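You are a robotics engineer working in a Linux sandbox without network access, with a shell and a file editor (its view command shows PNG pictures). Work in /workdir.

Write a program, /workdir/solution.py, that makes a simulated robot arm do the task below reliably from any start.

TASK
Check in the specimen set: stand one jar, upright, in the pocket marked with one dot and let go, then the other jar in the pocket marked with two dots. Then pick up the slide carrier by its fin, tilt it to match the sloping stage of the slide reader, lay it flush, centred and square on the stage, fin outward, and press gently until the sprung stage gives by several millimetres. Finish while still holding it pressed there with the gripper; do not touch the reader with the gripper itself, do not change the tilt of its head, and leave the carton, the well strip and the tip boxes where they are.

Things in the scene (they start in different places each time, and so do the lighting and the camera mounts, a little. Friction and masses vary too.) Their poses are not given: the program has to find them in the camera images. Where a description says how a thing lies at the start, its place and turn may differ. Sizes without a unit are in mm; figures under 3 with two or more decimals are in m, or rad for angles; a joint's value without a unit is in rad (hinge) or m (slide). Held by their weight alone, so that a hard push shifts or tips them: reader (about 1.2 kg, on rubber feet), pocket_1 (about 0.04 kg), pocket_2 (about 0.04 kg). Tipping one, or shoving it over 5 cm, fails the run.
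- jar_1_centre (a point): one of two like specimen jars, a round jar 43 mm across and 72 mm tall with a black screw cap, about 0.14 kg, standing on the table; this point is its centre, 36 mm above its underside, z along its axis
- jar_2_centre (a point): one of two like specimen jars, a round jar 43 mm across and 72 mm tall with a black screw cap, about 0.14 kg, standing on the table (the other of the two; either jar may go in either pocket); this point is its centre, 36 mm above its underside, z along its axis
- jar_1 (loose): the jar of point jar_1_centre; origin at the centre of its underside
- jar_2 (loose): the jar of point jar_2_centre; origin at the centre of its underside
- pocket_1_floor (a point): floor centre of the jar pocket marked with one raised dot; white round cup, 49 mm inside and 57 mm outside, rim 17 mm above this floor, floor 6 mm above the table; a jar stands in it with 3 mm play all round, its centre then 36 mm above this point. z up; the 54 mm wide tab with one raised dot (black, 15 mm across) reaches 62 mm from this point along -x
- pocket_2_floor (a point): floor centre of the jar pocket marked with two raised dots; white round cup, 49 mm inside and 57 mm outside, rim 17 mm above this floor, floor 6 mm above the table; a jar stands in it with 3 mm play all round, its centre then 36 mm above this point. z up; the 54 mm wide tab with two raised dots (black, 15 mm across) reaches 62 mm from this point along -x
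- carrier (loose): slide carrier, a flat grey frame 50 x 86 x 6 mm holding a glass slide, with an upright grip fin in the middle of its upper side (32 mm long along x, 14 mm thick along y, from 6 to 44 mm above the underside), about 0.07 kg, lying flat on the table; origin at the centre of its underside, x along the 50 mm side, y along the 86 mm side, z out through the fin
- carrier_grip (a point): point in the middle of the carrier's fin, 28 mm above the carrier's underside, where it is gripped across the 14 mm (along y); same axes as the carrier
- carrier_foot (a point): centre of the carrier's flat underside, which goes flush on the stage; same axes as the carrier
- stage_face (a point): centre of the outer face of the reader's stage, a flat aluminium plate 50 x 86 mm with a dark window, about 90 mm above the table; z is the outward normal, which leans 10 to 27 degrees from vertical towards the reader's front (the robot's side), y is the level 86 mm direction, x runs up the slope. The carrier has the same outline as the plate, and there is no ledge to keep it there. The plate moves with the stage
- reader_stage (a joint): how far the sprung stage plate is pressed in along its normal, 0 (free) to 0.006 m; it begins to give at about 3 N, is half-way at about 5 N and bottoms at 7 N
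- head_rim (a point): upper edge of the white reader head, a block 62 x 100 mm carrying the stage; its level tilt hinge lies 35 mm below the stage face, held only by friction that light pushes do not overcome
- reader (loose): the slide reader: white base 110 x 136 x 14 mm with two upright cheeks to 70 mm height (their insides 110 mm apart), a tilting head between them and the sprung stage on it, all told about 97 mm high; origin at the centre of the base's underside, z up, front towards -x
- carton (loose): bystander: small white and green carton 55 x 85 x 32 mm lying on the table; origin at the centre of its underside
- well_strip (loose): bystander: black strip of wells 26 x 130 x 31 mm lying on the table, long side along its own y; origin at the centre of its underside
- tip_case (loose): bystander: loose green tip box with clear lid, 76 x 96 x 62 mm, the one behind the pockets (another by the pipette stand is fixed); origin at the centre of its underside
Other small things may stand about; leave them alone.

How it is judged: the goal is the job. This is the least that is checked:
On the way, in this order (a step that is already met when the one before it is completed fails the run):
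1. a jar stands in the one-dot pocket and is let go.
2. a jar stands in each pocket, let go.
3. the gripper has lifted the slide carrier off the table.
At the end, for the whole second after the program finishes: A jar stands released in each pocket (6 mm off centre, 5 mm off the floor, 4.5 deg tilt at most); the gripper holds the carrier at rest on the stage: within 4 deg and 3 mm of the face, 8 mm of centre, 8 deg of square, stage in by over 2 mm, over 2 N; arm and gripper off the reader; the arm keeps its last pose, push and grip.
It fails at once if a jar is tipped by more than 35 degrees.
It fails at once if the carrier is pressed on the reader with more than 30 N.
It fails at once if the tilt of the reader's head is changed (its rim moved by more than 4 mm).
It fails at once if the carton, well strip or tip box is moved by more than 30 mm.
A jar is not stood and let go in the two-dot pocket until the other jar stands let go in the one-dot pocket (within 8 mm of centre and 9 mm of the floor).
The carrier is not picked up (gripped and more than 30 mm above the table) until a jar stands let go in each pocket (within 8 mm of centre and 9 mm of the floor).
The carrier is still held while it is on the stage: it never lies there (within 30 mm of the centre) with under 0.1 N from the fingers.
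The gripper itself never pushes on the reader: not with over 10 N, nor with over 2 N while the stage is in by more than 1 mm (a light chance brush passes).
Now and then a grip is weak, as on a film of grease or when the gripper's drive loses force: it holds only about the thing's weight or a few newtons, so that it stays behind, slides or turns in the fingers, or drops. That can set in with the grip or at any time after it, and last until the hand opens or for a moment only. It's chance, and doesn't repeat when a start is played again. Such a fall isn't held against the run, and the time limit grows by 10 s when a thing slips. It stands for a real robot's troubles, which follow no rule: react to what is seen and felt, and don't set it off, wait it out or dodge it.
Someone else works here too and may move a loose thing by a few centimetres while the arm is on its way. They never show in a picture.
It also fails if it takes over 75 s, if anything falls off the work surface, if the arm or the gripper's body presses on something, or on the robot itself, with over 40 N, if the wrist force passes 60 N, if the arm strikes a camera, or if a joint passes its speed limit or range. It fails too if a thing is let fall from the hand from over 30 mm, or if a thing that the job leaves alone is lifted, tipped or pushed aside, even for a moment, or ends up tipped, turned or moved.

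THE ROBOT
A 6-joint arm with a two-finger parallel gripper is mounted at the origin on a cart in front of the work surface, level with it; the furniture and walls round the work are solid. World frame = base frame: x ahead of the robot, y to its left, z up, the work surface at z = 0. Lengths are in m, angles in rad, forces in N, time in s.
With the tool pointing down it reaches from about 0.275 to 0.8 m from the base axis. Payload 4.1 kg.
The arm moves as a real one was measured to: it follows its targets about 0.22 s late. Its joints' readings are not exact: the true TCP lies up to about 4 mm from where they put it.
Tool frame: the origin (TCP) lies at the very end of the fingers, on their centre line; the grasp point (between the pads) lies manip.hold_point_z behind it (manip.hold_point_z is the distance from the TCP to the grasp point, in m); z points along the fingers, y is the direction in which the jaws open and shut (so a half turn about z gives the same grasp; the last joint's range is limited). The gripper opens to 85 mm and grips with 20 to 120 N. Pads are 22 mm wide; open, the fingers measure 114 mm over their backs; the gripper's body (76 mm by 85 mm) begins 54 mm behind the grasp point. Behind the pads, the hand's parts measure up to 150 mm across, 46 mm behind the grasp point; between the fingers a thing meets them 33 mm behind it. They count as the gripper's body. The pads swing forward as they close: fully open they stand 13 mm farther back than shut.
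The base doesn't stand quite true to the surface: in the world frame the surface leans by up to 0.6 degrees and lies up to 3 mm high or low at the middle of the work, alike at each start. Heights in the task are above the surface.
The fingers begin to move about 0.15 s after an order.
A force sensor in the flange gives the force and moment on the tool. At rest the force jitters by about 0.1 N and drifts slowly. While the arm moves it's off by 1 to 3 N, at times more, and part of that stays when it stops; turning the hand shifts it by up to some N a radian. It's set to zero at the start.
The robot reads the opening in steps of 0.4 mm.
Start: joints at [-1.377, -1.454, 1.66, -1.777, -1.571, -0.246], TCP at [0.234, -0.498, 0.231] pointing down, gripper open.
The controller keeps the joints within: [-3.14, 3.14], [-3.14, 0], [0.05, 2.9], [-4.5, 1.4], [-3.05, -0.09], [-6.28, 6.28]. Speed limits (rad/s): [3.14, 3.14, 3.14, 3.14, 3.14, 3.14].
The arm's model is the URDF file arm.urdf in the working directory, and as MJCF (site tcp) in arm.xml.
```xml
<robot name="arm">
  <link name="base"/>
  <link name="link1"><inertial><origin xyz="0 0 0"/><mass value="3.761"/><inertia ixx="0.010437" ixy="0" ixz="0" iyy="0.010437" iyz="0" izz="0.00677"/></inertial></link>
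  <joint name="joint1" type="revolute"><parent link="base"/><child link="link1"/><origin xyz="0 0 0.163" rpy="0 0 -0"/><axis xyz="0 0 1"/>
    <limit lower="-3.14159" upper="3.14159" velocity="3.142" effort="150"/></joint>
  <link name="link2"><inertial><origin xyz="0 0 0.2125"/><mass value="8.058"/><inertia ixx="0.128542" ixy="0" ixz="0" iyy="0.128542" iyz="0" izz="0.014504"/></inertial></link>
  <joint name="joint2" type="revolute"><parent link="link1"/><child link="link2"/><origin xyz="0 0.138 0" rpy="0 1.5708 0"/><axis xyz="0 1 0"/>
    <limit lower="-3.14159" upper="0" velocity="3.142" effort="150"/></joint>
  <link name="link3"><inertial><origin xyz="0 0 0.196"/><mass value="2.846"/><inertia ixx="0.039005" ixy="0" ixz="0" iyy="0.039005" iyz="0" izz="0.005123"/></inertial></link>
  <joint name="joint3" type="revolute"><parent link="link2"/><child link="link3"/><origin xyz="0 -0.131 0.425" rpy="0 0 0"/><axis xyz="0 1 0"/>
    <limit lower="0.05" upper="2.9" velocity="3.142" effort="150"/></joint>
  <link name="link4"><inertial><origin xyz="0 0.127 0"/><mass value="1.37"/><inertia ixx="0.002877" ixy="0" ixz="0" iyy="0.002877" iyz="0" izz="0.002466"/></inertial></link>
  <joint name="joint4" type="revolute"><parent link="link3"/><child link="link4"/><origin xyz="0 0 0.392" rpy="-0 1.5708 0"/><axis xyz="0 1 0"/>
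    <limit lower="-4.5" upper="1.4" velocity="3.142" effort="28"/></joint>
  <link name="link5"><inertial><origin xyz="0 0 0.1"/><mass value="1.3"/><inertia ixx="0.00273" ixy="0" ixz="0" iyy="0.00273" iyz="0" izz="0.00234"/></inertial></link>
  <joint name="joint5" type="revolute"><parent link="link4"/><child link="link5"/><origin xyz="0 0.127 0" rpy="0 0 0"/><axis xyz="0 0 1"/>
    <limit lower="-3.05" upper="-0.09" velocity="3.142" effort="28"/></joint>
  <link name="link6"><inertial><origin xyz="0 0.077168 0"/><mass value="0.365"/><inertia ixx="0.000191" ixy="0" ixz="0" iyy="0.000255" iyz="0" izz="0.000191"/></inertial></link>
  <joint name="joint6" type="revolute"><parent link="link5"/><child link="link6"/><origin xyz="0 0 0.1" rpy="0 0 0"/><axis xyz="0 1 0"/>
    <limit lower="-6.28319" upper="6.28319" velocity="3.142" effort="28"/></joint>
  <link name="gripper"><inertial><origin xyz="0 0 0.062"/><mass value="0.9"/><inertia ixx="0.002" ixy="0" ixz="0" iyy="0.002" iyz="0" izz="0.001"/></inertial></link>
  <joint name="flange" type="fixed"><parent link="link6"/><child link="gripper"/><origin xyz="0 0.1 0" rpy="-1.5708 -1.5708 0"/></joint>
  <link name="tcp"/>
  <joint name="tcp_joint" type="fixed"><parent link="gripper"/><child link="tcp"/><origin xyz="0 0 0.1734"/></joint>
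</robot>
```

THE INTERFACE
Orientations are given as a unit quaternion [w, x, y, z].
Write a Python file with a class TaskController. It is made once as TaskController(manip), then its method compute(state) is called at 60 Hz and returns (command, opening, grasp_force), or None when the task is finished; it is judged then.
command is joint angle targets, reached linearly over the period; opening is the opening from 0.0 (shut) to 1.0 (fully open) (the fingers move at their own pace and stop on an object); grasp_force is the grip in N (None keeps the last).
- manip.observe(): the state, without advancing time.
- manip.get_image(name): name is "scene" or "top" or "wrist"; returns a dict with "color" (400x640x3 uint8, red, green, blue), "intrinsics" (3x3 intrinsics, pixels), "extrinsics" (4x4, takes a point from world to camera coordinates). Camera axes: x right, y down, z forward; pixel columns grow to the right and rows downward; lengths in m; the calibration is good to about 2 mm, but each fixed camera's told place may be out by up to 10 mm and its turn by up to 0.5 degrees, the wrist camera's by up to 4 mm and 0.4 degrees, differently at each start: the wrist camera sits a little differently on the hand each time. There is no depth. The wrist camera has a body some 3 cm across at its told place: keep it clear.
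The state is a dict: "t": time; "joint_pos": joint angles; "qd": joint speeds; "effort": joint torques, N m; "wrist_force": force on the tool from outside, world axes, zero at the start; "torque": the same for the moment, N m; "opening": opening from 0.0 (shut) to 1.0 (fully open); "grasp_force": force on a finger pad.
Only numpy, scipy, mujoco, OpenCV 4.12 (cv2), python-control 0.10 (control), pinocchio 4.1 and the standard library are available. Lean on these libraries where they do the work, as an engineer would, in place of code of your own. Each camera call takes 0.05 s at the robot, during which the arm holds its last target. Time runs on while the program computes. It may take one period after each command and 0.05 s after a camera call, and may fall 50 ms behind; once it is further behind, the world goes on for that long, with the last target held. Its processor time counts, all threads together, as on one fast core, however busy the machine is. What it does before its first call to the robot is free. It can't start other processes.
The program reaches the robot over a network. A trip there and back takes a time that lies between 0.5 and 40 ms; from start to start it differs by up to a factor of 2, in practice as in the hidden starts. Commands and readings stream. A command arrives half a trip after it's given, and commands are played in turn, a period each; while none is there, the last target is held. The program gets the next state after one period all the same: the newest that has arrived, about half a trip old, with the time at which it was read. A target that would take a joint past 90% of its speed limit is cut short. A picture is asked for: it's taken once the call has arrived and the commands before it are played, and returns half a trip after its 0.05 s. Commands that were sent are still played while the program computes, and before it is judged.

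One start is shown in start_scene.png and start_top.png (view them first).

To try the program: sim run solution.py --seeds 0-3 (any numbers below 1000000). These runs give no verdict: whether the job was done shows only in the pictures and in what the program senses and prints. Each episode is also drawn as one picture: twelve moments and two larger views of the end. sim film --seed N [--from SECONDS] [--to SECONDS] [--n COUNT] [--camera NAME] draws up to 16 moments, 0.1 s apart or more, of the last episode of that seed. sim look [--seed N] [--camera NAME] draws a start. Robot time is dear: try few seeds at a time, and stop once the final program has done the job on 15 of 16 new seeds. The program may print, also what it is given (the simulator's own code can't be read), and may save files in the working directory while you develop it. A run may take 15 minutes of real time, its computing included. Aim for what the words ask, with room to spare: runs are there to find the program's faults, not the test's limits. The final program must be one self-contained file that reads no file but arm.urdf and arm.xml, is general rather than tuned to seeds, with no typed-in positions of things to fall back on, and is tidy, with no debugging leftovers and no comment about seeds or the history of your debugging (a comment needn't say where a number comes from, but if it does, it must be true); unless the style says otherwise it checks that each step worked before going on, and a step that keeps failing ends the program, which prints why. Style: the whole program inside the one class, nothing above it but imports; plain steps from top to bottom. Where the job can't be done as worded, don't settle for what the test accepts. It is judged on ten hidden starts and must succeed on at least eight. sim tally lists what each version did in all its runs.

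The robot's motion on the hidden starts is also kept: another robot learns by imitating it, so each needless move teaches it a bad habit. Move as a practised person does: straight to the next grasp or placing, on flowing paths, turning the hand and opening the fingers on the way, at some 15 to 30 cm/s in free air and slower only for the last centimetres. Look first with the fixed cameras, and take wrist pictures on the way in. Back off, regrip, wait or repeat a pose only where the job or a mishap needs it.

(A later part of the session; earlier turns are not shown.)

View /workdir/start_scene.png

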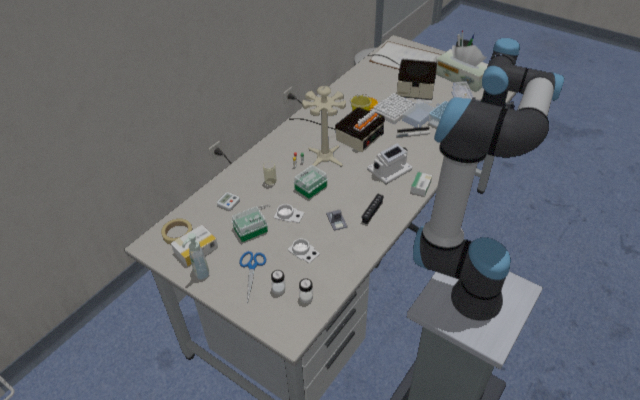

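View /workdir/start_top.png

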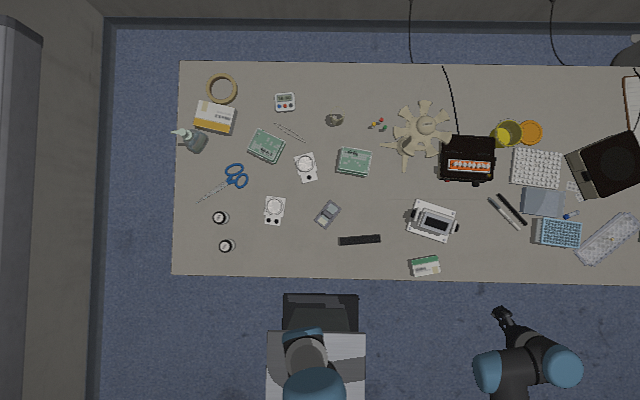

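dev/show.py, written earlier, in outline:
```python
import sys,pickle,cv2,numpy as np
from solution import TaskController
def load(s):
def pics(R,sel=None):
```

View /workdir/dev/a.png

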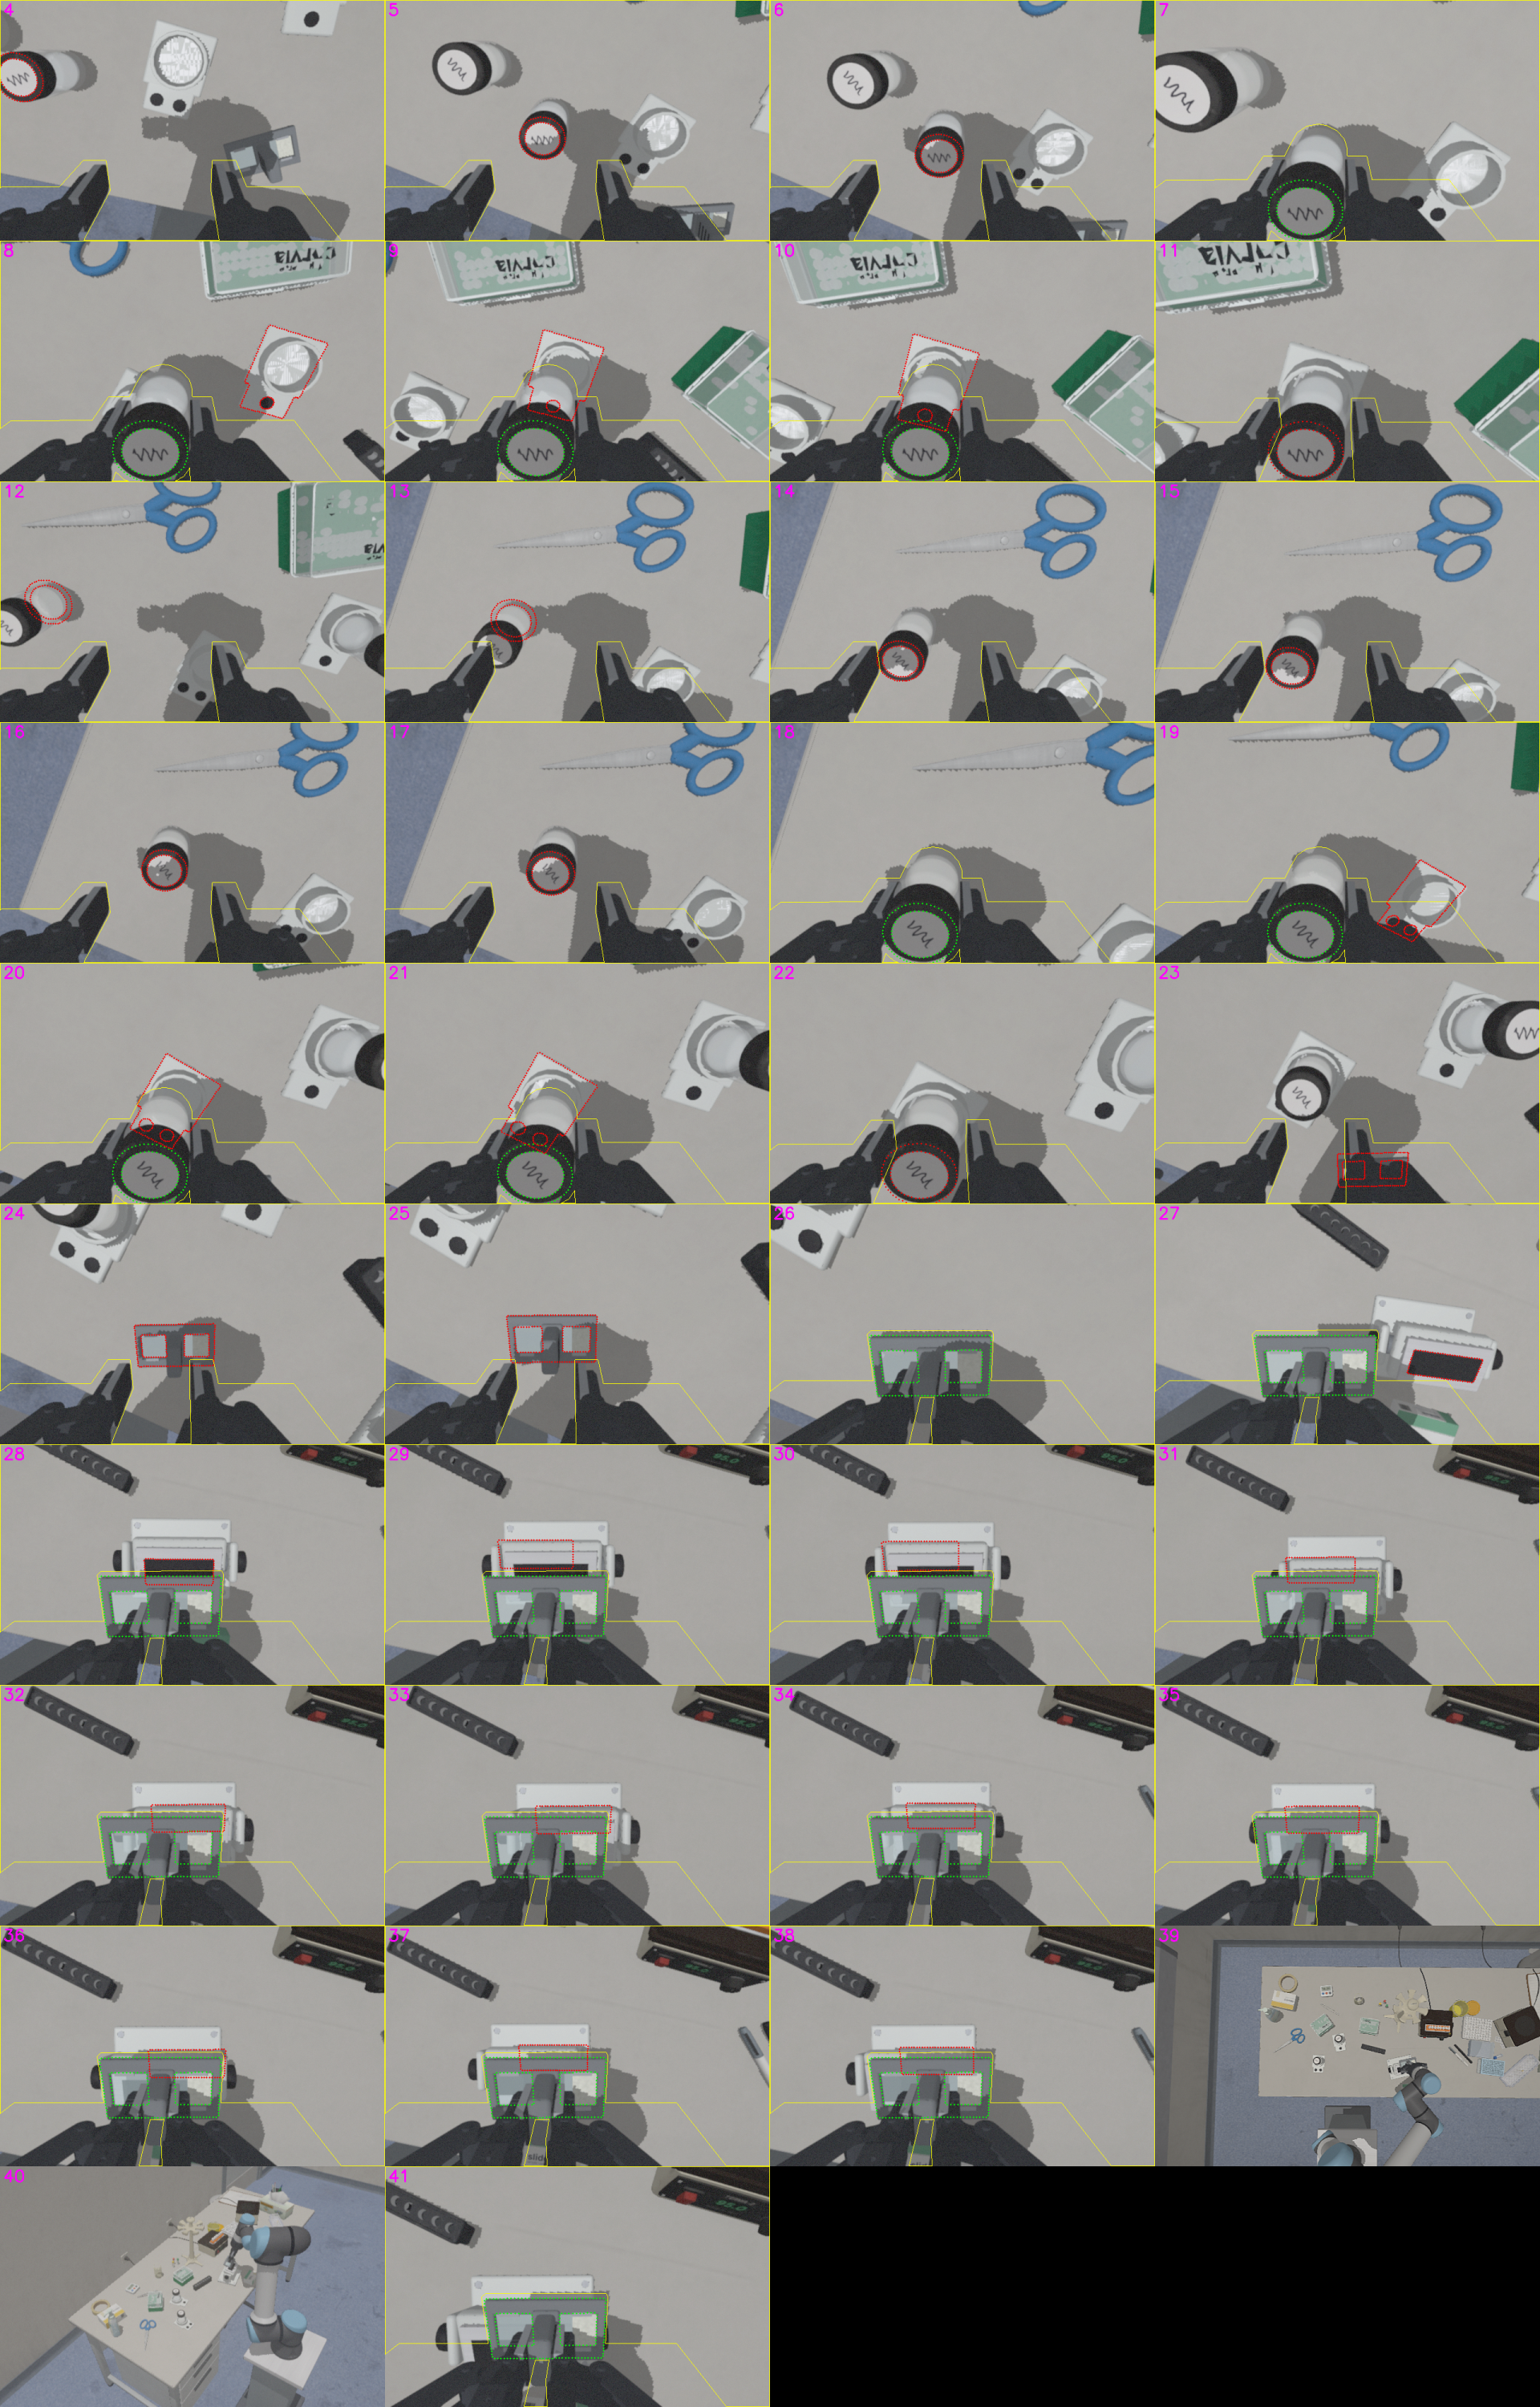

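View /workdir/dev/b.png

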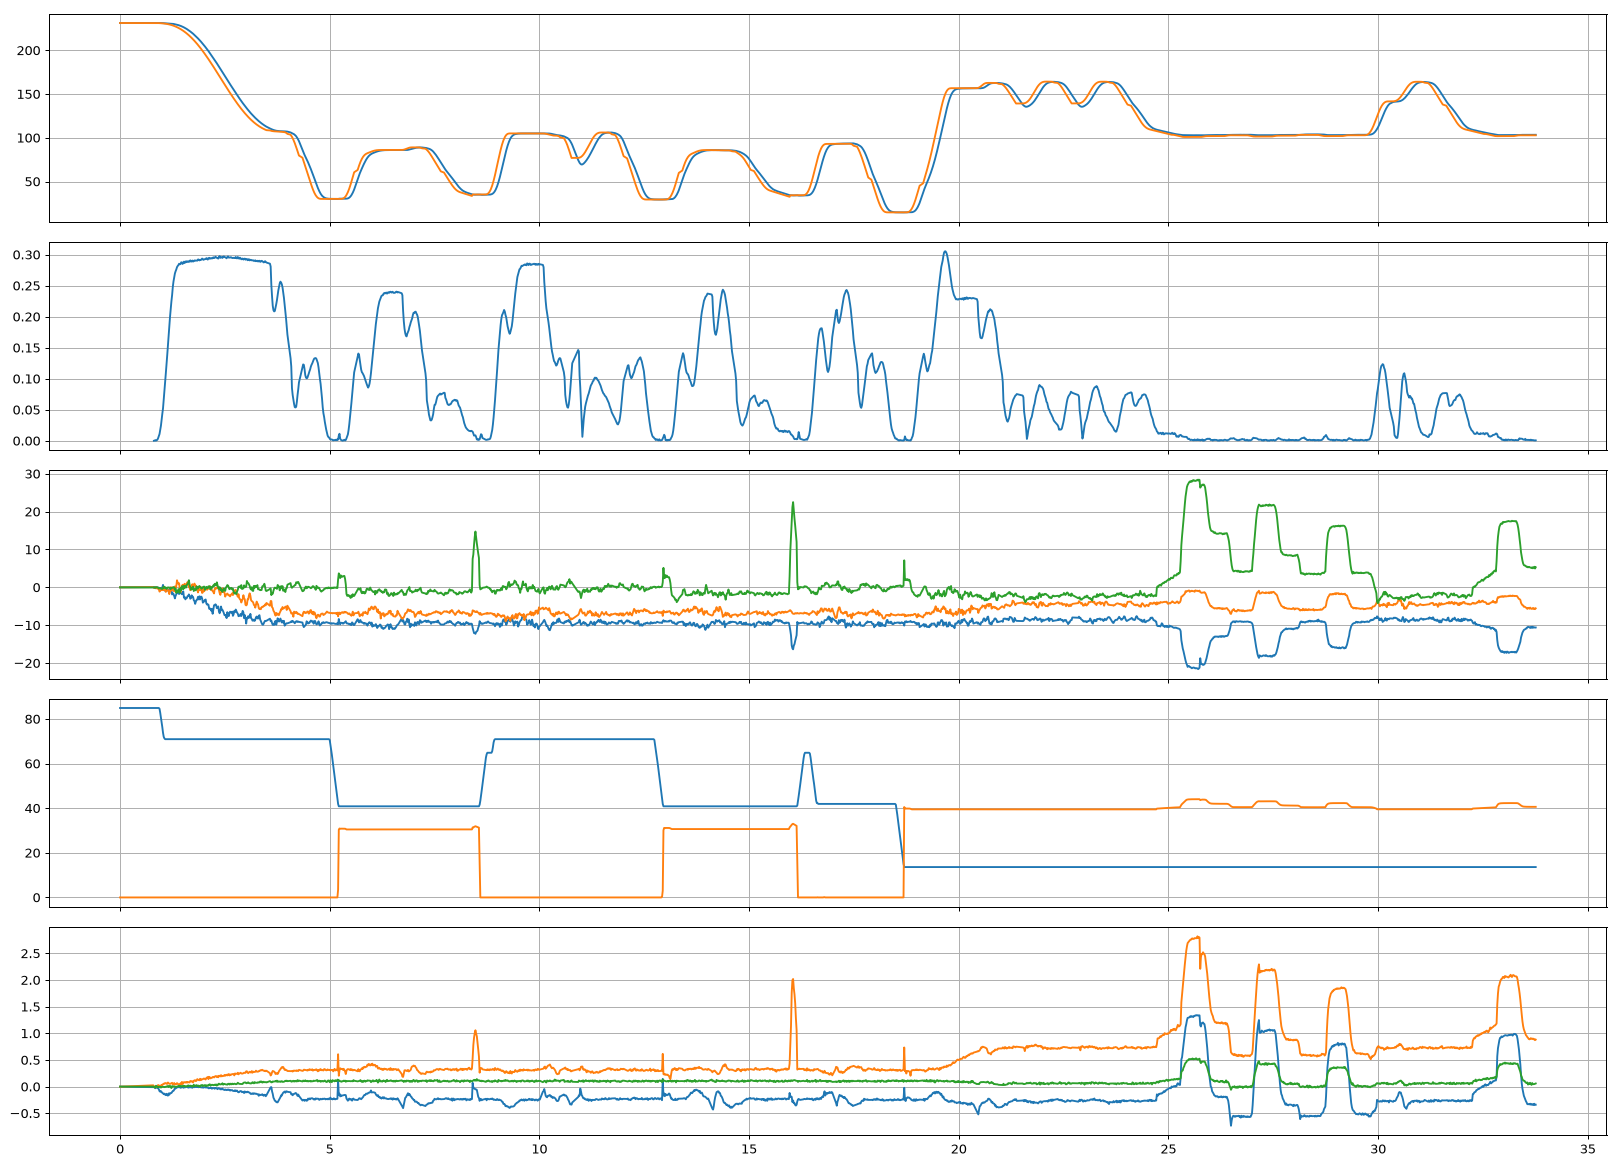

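```bash
cd /workdir; cat > dev/t7.py <<'E'
from show import *
R=load(0);S=[r for r in R if r[0]=='s']
for a,b in((24.3,25.4),(32,32.9)):
  for r in [r for r in S if a<r[1]['t']<b][::2]:
    n=C.frame(r[3])[:3,2];print('%.2f pos %.2f tgt %.2f f %.2f'%(r[1]['t'],r[3][:3]@n*1e3,r[2][:3]@n*1e3,r[1]['wrist_force']@n),r[1]['torque'])
  print()
def rect(im,cam,T,res=.0003,n=600):
    A=T@np.array([[0,-res,res*n/2],[-res,0,res*n/2],[0,0,0],[0,0,1]])
    o=cv2.warpPerspective(im,cam@A,(n,n),flags=cv2.WARP_INVERSE_MAP|cv2.INTER_CUBIC)
    cv2.rectangle(o,(300-227,300-183),(527,483),(255,0,0));return o
I={r[1]:r[3]['color'] for r in R if r[0]=='i'};L={r[1]:r for r in R if r[0]=='l'}
p=L[28][3].copy();p[4]=0;p[2]-=.041
o=[rect(I[k],L[k][4],C.frame(p)) for k in(27,28,29)]
o2=[cv2.resize((255*(I[k][200:400,170:370]/255.)**.6).astype(np.uint8),None,fx=3,fy=3,interpolation=cv2.INTER_CUBIC) for k in(7,11,26)]
cv2.imwrite('dev/a.png',np.vstack([np.hstack(o),np.hstack(o2)])[...,::-1])
E
python dev/t7.py
```

View /workdir/dev/a.png

```text
24.31 pos 23.10 tgt 13.89 f 0.41 [-0.28  0.74  0.06]
24.34 pos 20.82 tgt 11.27 f 1.04 [-0.28  0.74  0.05]
24.38 pos 18.39 tgt 8.92 f 0.46 [-0.27  0.71  0.05]
24.41 pos 15.91 tgt 6.89 f 0.39 [-0.27  0.73  0.06]
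24.44 pos 13.46 tgt 5.25 f 0.52 [-0.27  0.74  0.05]
24.48 pos 11.13 tgt 3.96 f 0.16 [-0.27  0.72  0.06]
24.51 pos 9.01 tgt 3.03 f 0.24 [-0.26  0.75  0.07]
24.54 pos 7.13 tgt 2.33 f 0.32 [-0.25  0.73  0.06]
24.57 pos 5.63 tgt 1.85 f -0.08 [-0.27  0.73  0.07]
24.61 pos 4.36 tgt 1.45 f 0.10 [-0.27  0.74  0.04]
24.64 pos 3.38 tgt 1.07 f -0.02 [-0.27  0.75  0.07]
24.68 pos 2.61 tgt 0.64 f 0.31 [-0.27  0.74  0.07]
24.71 pos 2.00 tgt 0.24 f 0.19 [-0.26  0.74  0.08]
24.74 pos 1.51 tgt -0.19 f 2.98 [-0.17  0.91  0.09]
24.77 pos 1.09 tgt -0.63 f 3.18 [-0.13  0.91  0.1 ]
24.81 pos 0.67 tgt -1.02 f 3.38 [-0.13  0.95  0.11]
24.84 pos 0.28 tgt -1.46 f 3.40 [-0.13  0.95  0.1 ]
24.88 pos -0.13 tgt -1.85 f 3.85 [-0.11  0.97  0.11]
24.91 pos -0.51 tgt -2.27 f 4.12 [-0.1  1.   0.1]
24.94 pos -0.92 tgt -2.68 f 4.03 [-0.07  0.99  0.12]
24.98 pos -1.31 tgt -3.08 f 4.47 [-0.05  1.    0.12]
25.01 pos -1.70 tgt -3.50 f 4.93 [-0.03  1.    0.13]
25.04 pos -2.12 tgt -3.93 f 4.83 [-0.02  1.03  0.12]
25.07 pos -2.48 tgt -4.30 f 5.17 [0.   1.05 0.13]
25.11 pos -2.86 tgt -4.35 f 5.15 [-0.    1.08  0.13]
25.14 pos -3.25 tgt -4.53 f 5.90 [0.01 1.09 0.14]
25.18 pos -3.60 tgt -4.92 f 5.83 [0.01 1.06 0.14]
25.21 pos -3.83 tgt -5.31 f 6.30 [0.05 1.12 0.15]
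25.24 pos -4.05 tgt -5.73 f 6.52 [0.04 1.13 0.15]
25.27 pos -4.35 tgt -6.14 f 6.80 [0.03 1.15 0.14]
25.31 pos -4.67 tgt -6.59 f 14.31 [0.51 1.58 0.28]
25.34 pos -4.89 tgt -6.93 f 19.07 [0.66 1.87 0.3 ]
25.38 pos -5.09 tgt -7.17 f 23.79 [0.89 2.17 0.38]

32.01 pos 9.63 tgt 3.04 f 0.41 [-0.26  0.71  0.07]
32.04 pos 7.63 tgt 2.25 f -0.19 [-0.27  0.73  0.07]
32.08 pos 5.97 tgt 1.69 f 0.06 [-0.25  0.73  0.06]
32.11 pos 4.53 tgt 1.25 f -0.24 [-0.28  0.75  0.06]
32.14 pos 3.37 tgt 0.85 f 0.39 [-0.26  0.73  0.06]
32.17 pos 2.55 tgt 0.46 f 0.52 [-0.27  0.72  0.04]
32.21 pos 1.90 tgt 0.06 f 0.08 [-0.26  0.75  0.06]
32.24 pos 1.31 tgt -0.38 f 0.65 [-0.26  0.75  0.06]
32.27 pos 0.87 tgt -0.78 f 2.56 [-0.14  0.89  0.11]
32.31 pos 0.48 tgt -1.22 f 2.58 [-0.1   0.91  0.11]
32.34 pos 0.06 tgt -1.66 f 3.13 [-0.07  0.94  0.1 ]
32.38 pos -0.35 tgt -2.06 f 3.80 [-0.05  0.96  0.12]
32.41 pos -0.72 tgt -2.47 f 3.91 [-0.04  0.96  0.13]
32.44 pos -1.13 tgt -2.88 f 4.20 [-0.02  0.98  0.12]
32.48 pos -1.53 tgt -3.29 f 4.63 [-0.    0.99  0.12]
32.51 pos -1.93 tgt -3.68 f 4.36 [-0.01  1.01  0.15]
32.54 pos -2.32 tgt -3.93 f 5.02 [0.03 1.02 0.14]
32.58 pos -2.71 tgt -4.02 f 5.30 [0.02 1.03 0.14]
32.61 pos -3.07 tgt -4.27 f 5.41 [0.03 1.04 0.16]
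32.64 pos -3.34 tgt -4.70 f 5.91 [0.05 1.04 0.14]
32.67 pos -3.56 tgt -5.09 f 5.98 [0.09 1.11 0.16]
32.71 pos -3.81 tgt -5.50 f 6.10 [0.07 1.1  0.15]
32.74 pos -4.14 tgt -5.91 f 6.46 [0.1  1.12 0.17]
32.77 pos -4.49 tgt -6.30 f 7.12 [0.11 1.15 0.17]
32.81 pos -4.85 tgt -6.47 f 6.98 [0.12 1.17 0.16]
32.84 pos -5.22 tgt -6.54 f 14.08 [0.57 1.54 0.31]
32.88 pos -5.42 tgt -6.63 f 18.34 [0.8  1.87 0.38]
```

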